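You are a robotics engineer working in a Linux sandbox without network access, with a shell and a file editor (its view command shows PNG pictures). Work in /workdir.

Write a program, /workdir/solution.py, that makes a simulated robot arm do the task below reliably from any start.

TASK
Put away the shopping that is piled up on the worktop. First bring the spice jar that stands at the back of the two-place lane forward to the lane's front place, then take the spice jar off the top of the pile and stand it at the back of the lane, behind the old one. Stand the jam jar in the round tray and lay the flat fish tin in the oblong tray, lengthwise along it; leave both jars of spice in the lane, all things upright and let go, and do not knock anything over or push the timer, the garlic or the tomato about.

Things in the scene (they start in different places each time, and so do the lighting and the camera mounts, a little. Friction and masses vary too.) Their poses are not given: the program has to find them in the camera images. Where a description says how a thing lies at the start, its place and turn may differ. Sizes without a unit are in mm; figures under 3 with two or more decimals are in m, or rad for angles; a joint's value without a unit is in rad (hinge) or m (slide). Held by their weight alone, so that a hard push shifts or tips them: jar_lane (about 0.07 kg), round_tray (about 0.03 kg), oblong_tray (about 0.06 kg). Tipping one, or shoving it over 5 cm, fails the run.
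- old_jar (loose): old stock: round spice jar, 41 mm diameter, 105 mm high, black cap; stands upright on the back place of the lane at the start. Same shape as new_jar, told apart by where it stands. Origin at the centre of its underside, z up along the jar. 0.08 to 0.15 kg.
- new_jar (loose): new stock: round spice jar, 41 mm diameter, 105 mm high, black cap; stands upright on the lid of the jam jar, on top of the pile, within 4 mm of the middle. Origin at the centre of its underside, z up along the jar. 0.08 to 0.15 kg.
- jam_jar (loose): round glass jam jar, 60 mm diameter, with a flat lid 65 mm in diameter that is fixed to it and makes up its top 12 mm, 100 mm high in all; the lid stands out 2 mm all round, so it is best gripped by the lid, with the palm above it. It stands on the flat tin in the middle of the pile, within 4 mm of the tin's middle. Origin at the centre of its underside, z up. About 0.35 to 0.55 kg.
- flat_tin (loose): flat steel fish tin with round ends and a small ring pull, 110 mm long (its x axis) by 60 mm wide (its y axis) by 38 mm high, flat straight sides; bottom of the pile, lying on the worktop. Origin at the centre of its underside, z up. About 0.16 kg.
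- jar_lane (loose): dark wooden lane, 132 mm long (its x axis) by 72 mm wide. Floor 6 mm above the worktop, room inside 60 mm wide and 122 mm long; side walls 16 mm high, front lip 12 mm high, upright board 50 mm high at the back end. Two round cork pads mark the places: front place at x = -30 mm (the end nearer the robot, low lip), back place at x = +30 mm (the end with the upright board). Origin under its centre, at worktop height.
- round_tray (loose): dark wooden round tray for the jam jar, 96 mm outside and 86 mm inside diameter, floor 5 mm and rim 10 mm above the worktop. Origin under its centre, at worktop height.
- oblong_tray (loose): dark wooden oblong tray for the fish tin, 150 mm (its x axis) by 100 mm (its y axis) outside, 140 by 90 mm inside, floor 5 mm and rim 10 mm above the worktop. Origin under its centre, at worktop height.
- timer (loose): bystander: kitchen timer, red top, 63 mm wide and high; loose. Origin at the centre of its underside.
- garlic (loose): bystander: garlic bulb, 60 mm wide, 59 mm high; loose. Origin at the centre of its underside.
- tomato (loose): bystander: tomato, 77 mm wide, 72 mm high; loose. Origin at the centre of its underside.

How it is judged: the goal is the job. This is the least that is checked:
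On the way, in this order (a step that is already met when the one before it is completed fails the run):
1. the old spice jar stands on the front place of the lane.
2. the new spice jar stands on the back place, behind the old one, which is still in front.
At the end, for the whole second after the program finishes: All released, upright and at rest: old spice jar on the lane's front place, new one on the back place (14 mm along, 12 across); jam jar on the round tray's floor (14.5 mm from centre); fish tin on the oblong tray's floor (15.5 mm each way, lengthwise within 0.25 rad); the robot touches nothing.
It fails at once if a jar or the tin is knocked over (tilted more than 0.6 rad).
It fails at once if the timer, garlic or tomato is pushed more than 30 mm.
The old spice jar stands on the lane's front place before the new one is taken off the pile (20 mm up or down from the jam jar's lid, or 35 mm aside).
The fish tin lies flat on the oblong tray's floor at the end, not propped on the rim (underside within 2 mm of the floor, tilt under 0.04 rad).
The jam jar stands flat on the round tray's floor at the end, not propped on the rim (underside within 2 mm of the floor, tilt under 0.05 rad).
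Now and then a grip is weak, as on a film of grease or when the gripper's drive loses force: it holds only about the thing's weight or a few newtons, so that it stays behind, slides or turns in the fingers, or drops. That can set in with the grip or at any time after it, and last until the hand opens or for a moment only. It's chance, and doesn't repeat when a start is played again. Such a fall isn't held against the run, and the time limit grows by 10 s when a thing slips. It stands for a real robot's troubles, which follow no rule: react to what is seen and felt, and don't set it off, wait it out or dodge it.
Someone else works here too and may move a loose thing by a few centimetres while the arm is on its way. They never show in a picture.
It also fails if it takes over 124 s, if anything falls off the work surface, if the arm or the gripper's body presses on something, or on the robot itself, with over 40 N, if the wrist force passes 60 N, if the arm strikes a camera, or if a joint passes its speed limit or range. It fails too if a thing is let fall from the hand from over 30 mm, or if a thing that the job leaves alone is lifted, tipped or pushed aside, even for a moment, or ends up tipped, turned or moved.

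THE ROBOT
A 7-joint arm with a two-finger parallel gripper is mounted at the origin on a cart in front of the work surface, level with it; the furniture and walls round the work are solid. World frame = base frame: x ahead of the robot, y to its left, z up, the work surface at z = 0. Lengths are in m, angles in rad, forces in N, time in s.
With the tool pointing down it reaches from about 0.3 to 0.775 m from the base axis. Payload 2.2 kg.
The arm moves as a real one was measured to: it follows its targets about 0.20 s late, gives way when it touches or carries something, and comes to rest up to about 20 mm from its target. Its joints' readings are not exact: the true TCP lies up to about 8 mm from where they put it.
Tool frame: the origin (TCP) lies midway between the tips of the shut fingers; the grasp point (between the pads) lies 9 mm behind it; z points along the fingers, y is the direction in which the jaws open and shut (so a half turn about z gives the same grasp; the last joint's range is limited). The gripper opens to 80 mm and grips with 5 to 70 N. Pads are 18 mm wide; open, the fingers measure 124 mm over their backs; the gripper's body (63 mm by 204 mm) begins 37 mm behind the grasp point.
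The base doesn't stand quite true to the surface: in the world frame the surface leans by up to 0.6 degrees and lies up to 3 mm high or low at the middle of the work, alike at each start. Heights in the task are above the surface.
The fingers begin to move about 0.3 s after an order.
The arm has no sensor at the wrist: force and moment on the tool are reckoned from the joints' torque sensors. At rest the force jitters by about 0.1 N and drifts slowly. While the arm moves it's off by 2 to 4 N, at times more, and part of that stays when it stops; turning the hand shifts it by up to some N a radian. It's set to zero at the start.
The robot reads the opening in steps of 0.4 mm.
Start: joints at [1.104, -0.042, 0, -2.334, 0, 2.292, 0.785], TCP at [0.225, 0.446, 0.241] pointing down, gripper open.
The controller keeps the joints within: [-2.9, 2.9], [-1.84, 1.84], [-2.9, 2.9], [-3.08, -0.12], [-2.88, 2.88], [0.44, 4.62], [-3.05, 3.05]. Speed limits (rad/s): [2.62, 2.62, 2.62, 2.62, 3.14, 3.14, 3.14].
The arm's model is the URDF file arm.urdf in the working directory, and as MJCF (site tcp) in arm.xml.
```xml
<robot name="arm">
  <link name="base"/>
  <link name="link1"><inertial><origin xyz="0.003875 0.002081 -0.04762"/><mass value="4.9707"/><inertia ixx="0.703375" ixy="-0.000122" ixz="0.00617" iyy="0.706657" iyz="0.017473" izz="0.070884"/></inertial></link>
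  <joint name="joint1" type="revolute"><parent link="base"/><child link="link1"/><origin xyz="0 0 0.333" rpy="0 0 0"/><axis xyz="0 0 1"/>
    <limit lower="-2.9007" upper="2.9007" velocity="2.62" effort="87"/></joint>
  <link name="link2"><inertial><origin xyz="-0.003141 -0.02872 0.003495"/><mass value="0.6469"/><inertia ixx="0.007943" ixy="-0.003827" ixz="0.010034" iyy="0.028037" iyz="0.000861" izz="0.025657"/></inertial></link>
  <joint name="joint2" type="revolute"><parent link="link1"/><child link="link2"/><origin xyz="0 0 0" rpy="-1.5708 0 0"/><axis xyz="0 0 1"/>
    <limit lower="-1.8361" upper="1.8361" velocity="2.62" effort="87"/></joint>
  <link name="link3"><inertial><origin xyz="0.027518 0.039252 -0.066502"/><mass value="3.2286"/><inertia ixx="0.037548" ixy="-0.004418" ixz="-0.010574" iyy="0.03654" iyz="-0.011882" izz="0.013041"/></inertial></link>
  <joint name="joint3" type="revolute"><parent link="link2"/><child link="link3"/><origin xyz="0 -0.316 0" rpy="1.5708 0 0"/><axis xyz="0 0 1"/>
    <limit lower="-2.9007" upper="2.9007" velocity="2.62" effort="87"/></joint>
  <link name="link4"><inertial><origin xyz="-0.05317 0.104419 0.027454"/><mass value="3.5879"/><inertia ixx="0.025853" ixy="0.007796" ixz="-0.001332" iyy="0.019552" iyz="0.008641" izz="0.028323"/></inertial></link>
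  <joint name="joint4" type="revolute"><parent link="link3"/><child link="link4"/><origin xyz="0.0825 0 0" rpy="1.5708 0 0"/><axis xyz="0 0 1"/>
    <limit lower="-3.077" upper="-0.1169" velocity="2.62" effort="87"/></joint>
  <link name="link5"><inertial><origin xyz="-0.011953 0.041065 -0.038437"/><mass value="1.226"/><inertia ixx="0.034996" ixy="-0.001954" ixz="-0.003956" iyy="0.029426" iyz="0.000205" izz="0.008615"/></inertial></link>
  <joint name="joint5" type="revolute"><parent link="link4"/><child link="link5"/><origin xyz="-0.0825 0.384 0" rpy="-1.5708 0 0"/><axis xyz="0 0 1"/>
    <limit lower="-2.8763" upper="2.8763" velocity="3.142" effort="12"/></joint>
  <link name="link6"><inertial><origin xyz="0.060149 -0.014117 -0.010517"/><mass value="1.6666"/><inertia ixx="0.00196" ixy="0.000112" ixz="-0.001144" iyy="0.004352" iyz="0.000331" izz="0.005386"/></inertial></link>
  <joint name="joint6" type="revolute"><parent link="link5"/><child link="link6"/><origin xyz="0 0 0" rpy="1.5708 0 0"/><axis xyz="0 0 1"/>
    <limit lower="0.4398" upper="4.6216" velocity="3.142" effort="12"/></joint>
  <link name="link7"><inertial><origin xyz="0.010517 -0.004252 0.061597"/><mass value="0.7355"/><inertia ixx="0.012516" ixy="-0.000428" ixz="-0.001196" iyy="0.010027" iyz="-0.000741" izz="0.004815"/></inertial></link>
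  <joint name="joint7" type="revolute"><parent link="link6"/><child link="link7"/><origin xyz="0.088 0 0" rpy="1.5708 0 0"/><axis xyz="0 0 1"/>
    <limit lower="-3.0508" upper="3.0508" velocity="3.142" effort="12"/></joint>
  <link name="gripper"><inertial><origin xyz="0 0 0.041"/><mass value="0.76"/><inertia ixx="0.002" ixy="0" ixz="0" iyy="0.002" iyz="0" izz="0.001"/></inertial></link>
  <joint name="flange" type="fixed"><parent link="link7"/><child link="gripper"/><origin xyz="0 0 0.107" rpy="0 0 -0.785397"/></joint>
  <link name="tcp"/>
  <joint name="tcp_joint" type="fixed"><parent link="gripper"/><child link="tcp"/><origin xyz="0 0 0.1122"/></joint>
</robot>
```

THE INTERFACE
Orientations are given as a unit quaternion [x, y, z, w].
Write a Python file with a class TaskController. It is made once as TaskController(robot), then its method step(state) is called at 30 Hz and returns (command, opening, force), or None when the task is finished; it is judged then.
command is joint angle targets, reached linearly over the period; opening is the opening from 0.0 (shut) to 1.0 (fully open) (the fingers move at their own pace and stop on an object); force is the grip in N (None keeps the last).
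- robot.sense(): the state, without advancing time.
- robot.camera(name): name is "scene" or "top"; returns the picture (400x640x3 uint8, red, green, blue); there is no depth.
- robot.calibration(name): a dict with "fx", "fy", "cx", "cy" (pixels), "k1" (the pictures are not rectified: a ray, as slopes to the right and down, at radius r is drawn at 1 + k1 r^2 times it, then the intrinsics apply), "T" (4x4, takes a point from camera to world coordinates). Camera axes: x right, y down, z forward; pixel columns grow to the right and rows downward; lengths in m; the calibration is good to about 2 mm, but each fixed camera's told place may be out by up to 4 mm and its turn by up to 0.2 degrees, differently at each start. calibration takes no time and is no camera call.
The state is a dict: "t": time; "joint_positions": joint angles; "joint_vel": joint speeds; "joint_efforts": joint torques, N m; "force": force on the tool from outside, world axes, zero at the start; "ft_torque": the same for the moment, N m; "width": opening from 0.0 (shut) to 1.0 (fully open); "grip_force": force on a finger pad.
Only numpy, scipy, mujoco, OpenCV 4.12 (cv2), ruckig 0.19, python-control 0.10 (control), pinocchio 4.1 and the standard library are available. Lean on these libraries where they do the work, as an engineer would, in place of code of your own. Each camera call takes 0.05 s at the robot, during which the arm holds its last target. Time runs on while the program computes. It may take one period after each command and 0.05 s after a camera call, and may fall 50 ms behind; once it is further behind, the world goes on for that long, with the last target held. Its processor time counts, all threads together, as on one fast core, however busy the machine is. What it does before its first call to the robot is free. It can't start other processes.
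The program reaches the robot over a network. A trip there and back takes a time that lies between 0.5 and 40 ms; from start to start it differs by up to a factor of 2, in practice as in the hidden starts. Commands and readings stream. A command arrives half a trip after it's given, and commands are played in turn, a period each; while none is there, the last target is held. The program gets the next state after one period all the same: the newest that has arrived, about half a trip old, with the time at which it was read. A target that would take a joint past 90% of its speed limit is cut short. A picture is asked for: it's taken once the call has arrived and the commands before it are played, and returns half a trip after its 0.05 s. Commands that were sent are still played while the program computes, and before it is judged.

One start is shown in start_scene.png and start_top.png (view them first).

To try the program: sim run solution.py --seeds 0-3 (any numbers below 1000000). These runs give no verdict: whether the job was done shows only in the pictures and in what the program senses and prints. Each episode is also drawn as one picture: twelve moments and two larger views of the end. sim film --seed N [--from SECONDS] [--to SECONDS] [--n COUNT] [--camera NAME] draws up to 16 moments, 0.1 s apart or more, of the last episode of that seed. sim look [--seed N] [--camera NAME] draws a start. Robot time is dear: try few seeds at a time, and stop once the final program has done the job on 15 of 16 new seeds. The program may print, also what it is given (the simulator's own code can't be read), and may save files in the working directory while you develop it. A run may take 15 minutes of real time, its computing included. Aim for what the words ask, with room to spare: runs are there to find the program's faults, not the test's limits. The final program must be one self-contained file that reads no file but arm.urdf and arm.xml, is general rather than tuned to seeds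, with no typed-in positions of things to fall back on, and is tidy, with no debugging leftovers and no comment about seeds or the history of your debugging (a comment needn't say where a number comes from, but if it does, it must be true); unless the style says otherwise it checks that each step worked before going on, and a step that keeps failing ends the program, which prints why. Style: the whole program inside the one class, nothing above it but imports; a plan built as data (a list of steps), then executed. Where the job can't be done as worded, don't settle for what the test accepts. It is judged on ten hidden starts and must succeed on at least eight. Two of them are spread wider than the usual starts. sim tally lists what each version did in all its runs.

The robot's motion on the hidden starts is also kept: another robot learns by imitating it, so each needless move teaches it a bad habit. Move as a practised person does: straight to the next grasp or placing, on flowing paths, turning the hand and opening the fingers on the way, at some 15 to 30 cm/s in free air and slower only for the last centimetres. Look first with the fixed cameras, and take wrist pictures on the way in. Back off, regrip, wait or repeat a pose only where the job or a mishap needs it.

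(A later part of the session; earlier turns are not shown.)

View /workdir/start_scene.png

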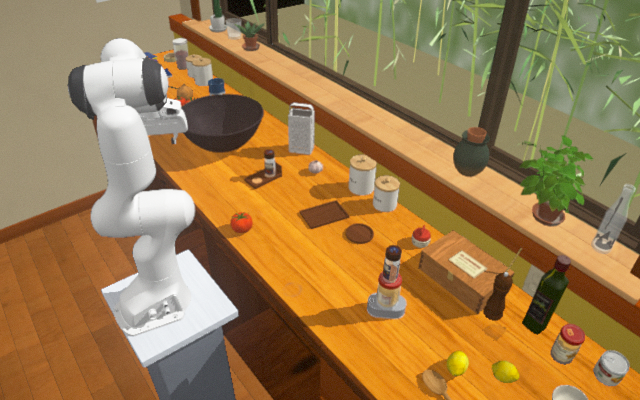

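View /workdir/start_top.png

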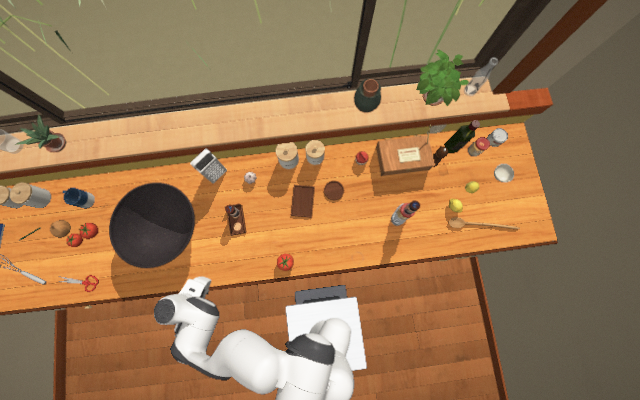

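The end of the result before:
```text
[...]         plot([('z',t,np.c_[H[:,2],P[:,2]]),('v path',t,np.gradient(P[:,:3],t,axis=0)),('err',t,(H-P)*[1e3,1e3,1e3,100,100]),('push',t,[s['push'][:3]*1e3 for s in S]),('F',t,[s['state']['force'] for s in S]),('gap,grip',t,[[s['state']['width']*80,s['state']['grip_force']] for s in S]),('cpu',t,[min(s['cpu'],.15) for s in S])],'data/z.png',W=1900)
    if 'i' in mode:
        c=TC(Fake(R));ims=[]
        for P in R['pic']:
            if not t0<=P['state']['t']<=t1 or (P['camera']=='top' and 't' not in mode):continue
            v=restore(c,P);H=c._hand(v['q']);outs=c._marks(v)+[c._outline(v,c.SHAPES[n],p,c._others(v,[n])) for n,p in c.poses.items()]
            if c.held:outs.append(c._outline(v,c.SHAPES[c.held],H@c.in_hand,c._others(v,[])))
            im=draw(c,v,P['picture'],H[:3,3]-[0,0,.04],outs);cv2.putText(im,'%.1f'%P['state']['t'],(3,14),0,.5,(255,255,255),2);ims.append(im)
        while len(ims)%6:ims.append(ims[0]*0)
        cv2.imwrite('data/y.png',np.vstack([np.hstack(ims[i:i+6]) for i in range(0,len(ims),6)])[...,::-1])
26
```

```bash
cd /workdir && OMP_NUM_THREADS=1 sim run dev/logged.py --seeds 107-108
```

```text
seed 107: ran (32.93 s, 0.58 s of it while the program computed)
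  peaks (forces smoothed over 0.04 s; joint_speed as a share of its limit): {'wrist_N': 8.61, 'joint_speed': 0.48}
  printed:
    log ccb8
     31.6 s: all put away; off their places by (along, across, mm): old_jar [ 1.  -0.2], new_jar [ 0.8 -1.1], jam_jar [ 1.7 -4.4], flat_tin [ 0.4 -0.9]
seed 108: ran (35.81 s, 0.57 s of it while the program computed)
  peaks (forces smoothed over 0.04 s; joint_speed as a share of its limit): {'wrist_N': 9.23, 'joint_speed': 0.33}; upsets: ['round_tray was moved 27 mm at 7.4 s']
  printed:
    log 2b3c
     34.5 s: all put away; off their places by (along, across, mm): old_jar [0.6 0. ], new_jar [ 0.3 -0.1], jam_jar [ 1.5 -1.8], flat_tin [2.3 1. ]
seed 107 drawn, picture: /workdir/pics/film_61_107.png
seed 108 drawn, picture: /workdir/pics/film_61_108.png
2 run
```

```bash
cd /workdir && export OMP_NUM_THREADS=1; python dev/an.py 2b3c n | grep -E "hold|hangs"; echo; python dev/an.py ccb8 n | grep -E "hold|hangs"; python dev/an.py 2b3c pi 9 14
```

```text
4.08 hangs [ 1.2 -0.1 -0.7] -0.011
4.08 hold old_jar False [ -0.1   0.  -70.1] 0.000
11.84 hangs [-0.   0.4  0.8] -0.004
11.84 hold new_jar False [ -0.2   0.  -70. ] 0.000
13.07 hangs [-0.3  0.8  3. ] -0.005
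13.07 hold new_jar False [ -0.1   0.  -69.7] 0.000
13.85 hangs [-0.6  0.5  2. ] 0.010
13.85 hold new_jar False [ -0.    0.  -69.5] 0.000
14.68 hangs [-0.4  0.1  1.2] 0.012
14.68 hold new_jar False [ -0.4   0.  -68.9] 0.000
22.13 hangs [-1.6  0.9  2. ] 0.006
22.13 hold jam_jar False [  0.5   0.  -80.2] 0.000
23.09 hangs [ 0.1 -0.1  0.8] 0.002
23.09 hold jam_jar False [  0.2   0.  -79.4] 0.000
23.88 hangs [-1.2  0.   1. ] 0.011
23.88 hold jam_jar False [  0.4   0.  -79.3] 0.000
29.95 hangs [-0.3  0.6  0.9] -0.013
29.95 hold flat_tin False [ -0.3   0.  -16.2] 0.000
30.74 hangs [ 0.4 -0.1 -0.8] 0.008
30.74 hold flat_tin False [ -0.5   0.  -15.3] 0.000
31.52 hangs [-1.   0.  -0.3] 0.027
31.52 hold flat_tin False [ -0.2   0.  -15. ] 0.000

6.26 hangs [ 2.8  0.8 -0.3] -0.040
6.26 hold old_jar False [ -1.4   0.  -70.7] 0.000
12.28 hangs [2.3 0.4 0. ] -0.035
12.28 hold new_jar False [  0.2   0.  -70.4] 0.000
13.31 hangs [0.8 1.2 2.4] -0.019
13.31 hold new_jar False [ -0.4   0.  -70.9] 0.000
18.86 hangs [-0.4  0.1  0.1] 0.001
18.86 hold jam_jar False [ -0.1   0.  -80.5] 0.000
20.09 hangs [ 2.7 -1.3 -1.2] -0.011
20.09 hold jam_jar False [ -0.1   0.  -80.4] 0.000
20.89 hangs [ 4.2 -1.5 -1.8] -0.019
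20.89 hold jam_jar False [ -0.    0.  -80.1] 0.000
27.48 hangs [ 0.9  0.5 -2. ] -0.013
27.48 hold flat_tin False [ -0.1   0.  -13.6] 0.000
28.71 hangs [ 0.2  0.  -1.7] 0.019
28.71 hold flat_tin False [  0.5   0.  -13.7] 0.000
```

```bash
cd /workdir && OMP_NUM_THREADS=1 sim run solution.py --seeds 112-115; sim tally | tail -3
```

```text
seed 112: ran (36.5 s, 0.57 s of it while the program computed)
  peaks (forces smoothed over 0.04 s; joint_speed as a share of its limit): {'wrist_N': 9.1, 'joint_speed': 0.64}
  printed:
     11.1 s: new_jar: slipping in the fingers, putting it down
     35.2 s: all put away; off their places by (along, across, mm): old_jar [-0.1 -0.7], new_jar [-1.   0.2], jam_jar [-0.4 -0.8], flat_tin [1.8 2.3]
seed 113: ran (28.11 s, 0.48 s of it while the program computed)
  peaks (forces smoothed over 0.04 s; joint_speed as a share of its limit): {'wrist_N': 6.69, 'joint_speed': 0.64}
  printed:
     26.8 s: all put away; off their places by (along, across, mm): old_jar [2.1 1.5], new_jar [ 2.9 -0.2], jam_jar [2.5 1.6], flat_tin [ 1.9 -0.6]
seed 114: ran (36.28 s, 0.33 s of it while the program computed)
  peaks (forces smoothed over 0.04 s; joint_speed as a share of its limit): {'wrist_N': 9.19, 'joint_speed': 0.64}
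  printed:
     18.5 s: jam_jar: slipping in the fingers, putting it down
     35.0 s: all put away; off their places by (along, across, mm): old_jar [ 0.6 -1.3], new_jar [-1.5 -1.9], jam_jar [-0.1 -2.2], flat_tin [3.  1.7]
seed 115: ran (32.11 s, 0.58 s of it while the program computed)
  peaks (forces smoothed over 0.04 s; joint_speed as a share of its limit): {'wrist_N': 7.59, 'joint_speed': 0.3}
  printed:
     30.8 s: all put away; off their places by (along, across, mm): old_jar [2.  4.5], new_jar [ 0.7 -1.3], jam_jar [ 1.4 -0.5], flat_tin [ 0.8 -0.1]
seed 112 drawn, picture: /workdir/pics/film_65_112.png
seed 113 drawn, picture: /workdir/pics/film_65_113.png
seed 114 drawn, picture: /workdir/pics/film_65_114.png
seed 115 drawn, picture: /workdir/pics/film_65_115.png
4 run
version 11, dev/logged.py: 6 runs, on seeds 30-35; peak wrist force 10 N, highest fall 0 mm, largest shift of a thing to be left alone 0 mm
version 12, solution.py as it stands: 16 runs, on seeds 100-115; peak wrist force 11 N, highest fall 1 mm, largest shift of a thing to be left alone 0 mm
version 13, dev/logged.py: 2 runs, on seeds 107-108; peak wrist force 9 N, highest fall 0 mm, largest shift of a thing to be left alone 0 mm
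```

View /workdir/pics/film_65_112.png

View /workdir/pics/film_65_113.png

View /workdir/pics/film_65_114.png

View /workdir/pics/film_65_115.png

```bash
cd /workdir && grep -n -i -E "seed|debug|open\(|pickle|print\(" solution.py; grep -n -E "^[a-zA-Z]" solution.py; wc -l solution.py
```

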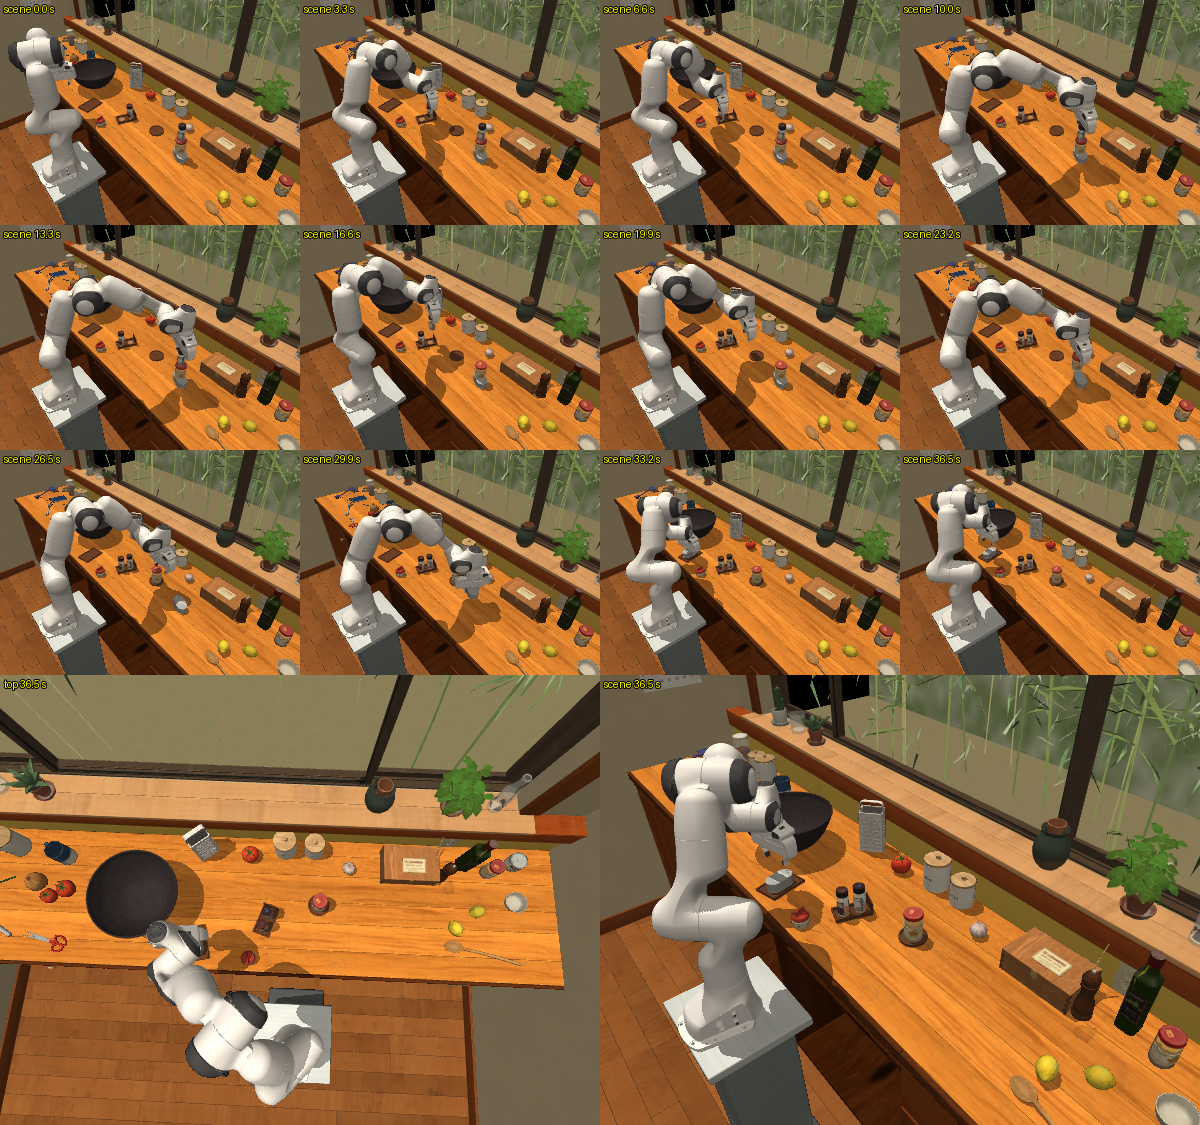

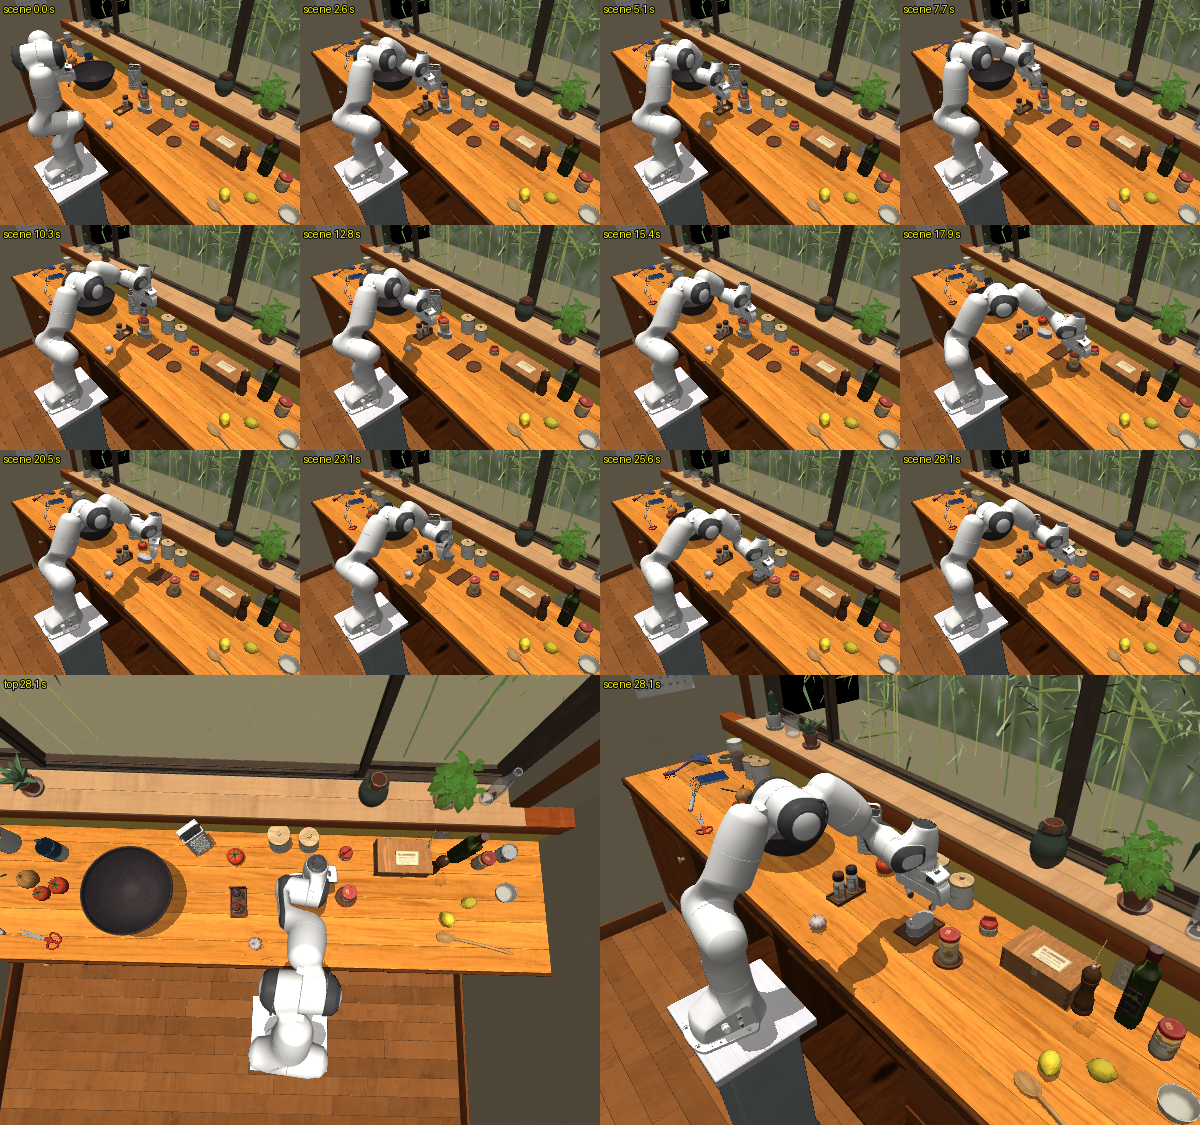

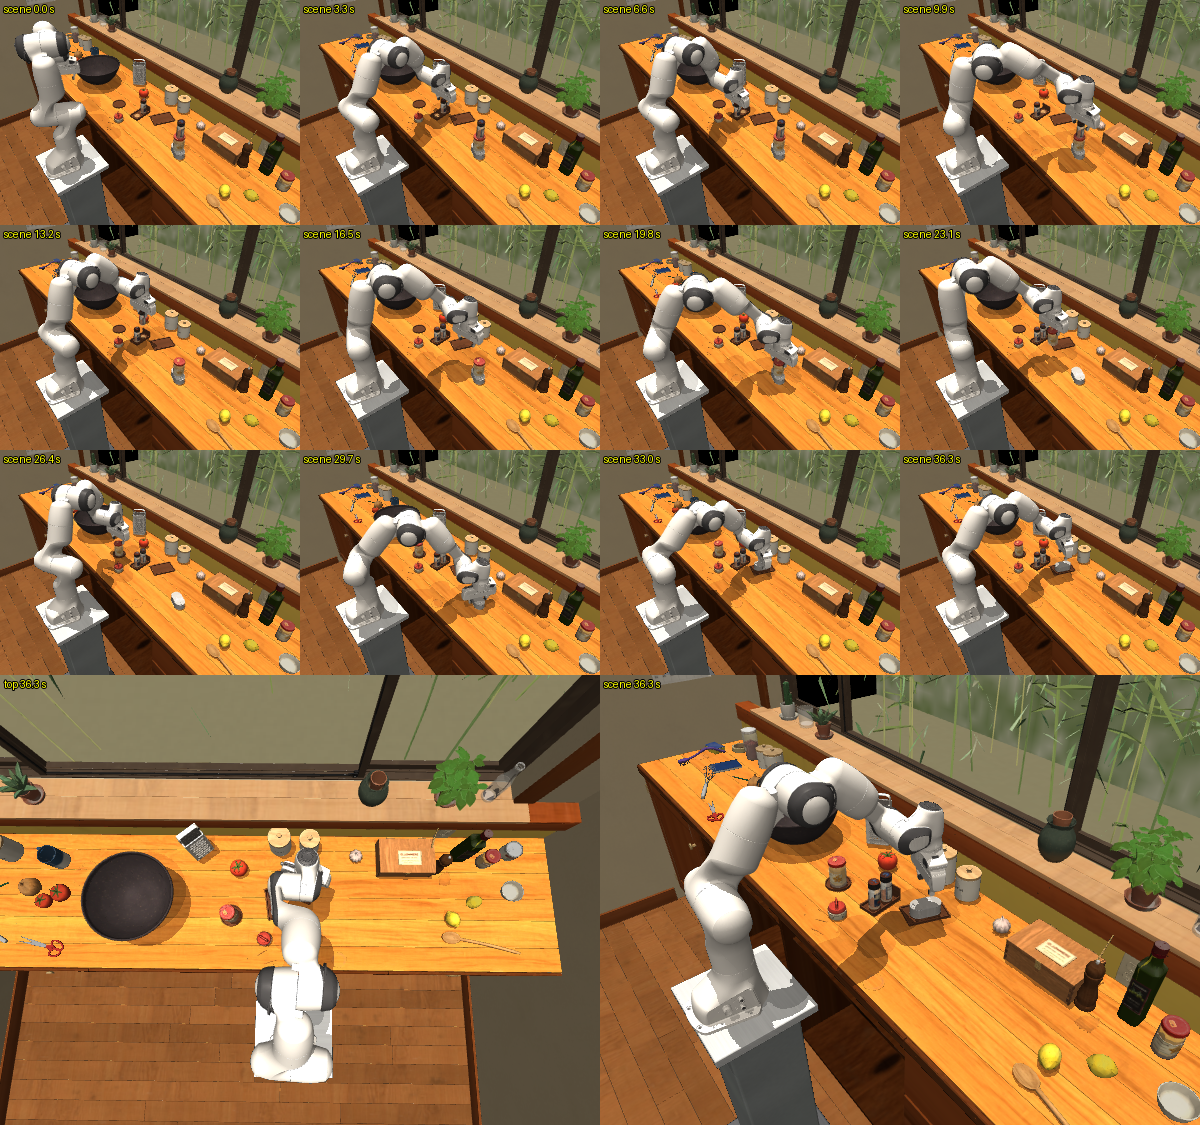

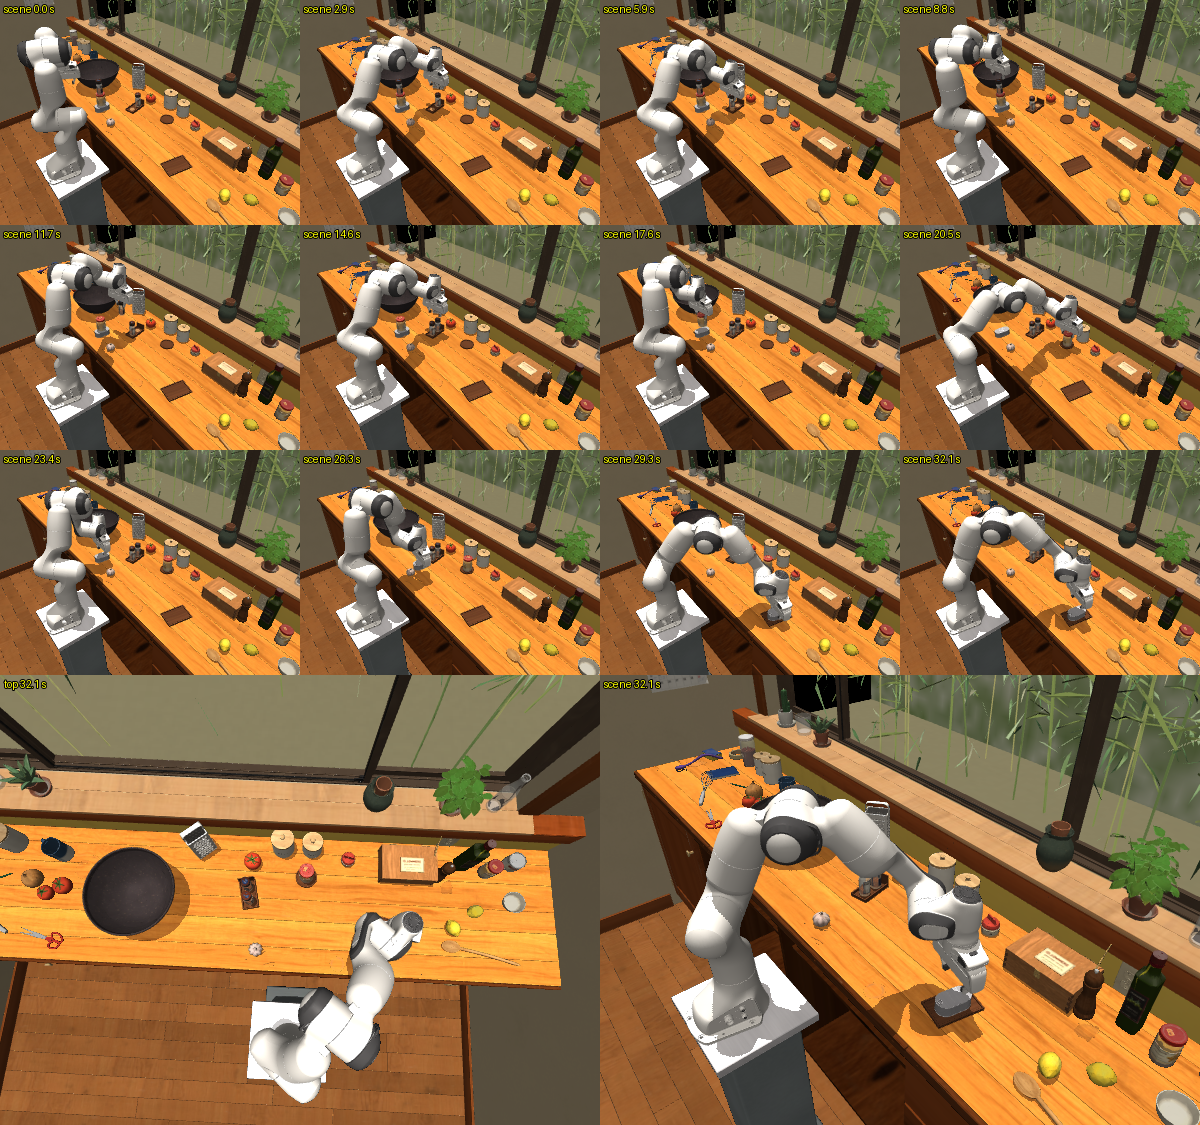

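```text
126:        print(f"{self.state['t']:5.1f} s: {text}")
1:import cv2
2:import mujoco
3:import numpy as np
6:class TaskController:
1308 solution.py
```

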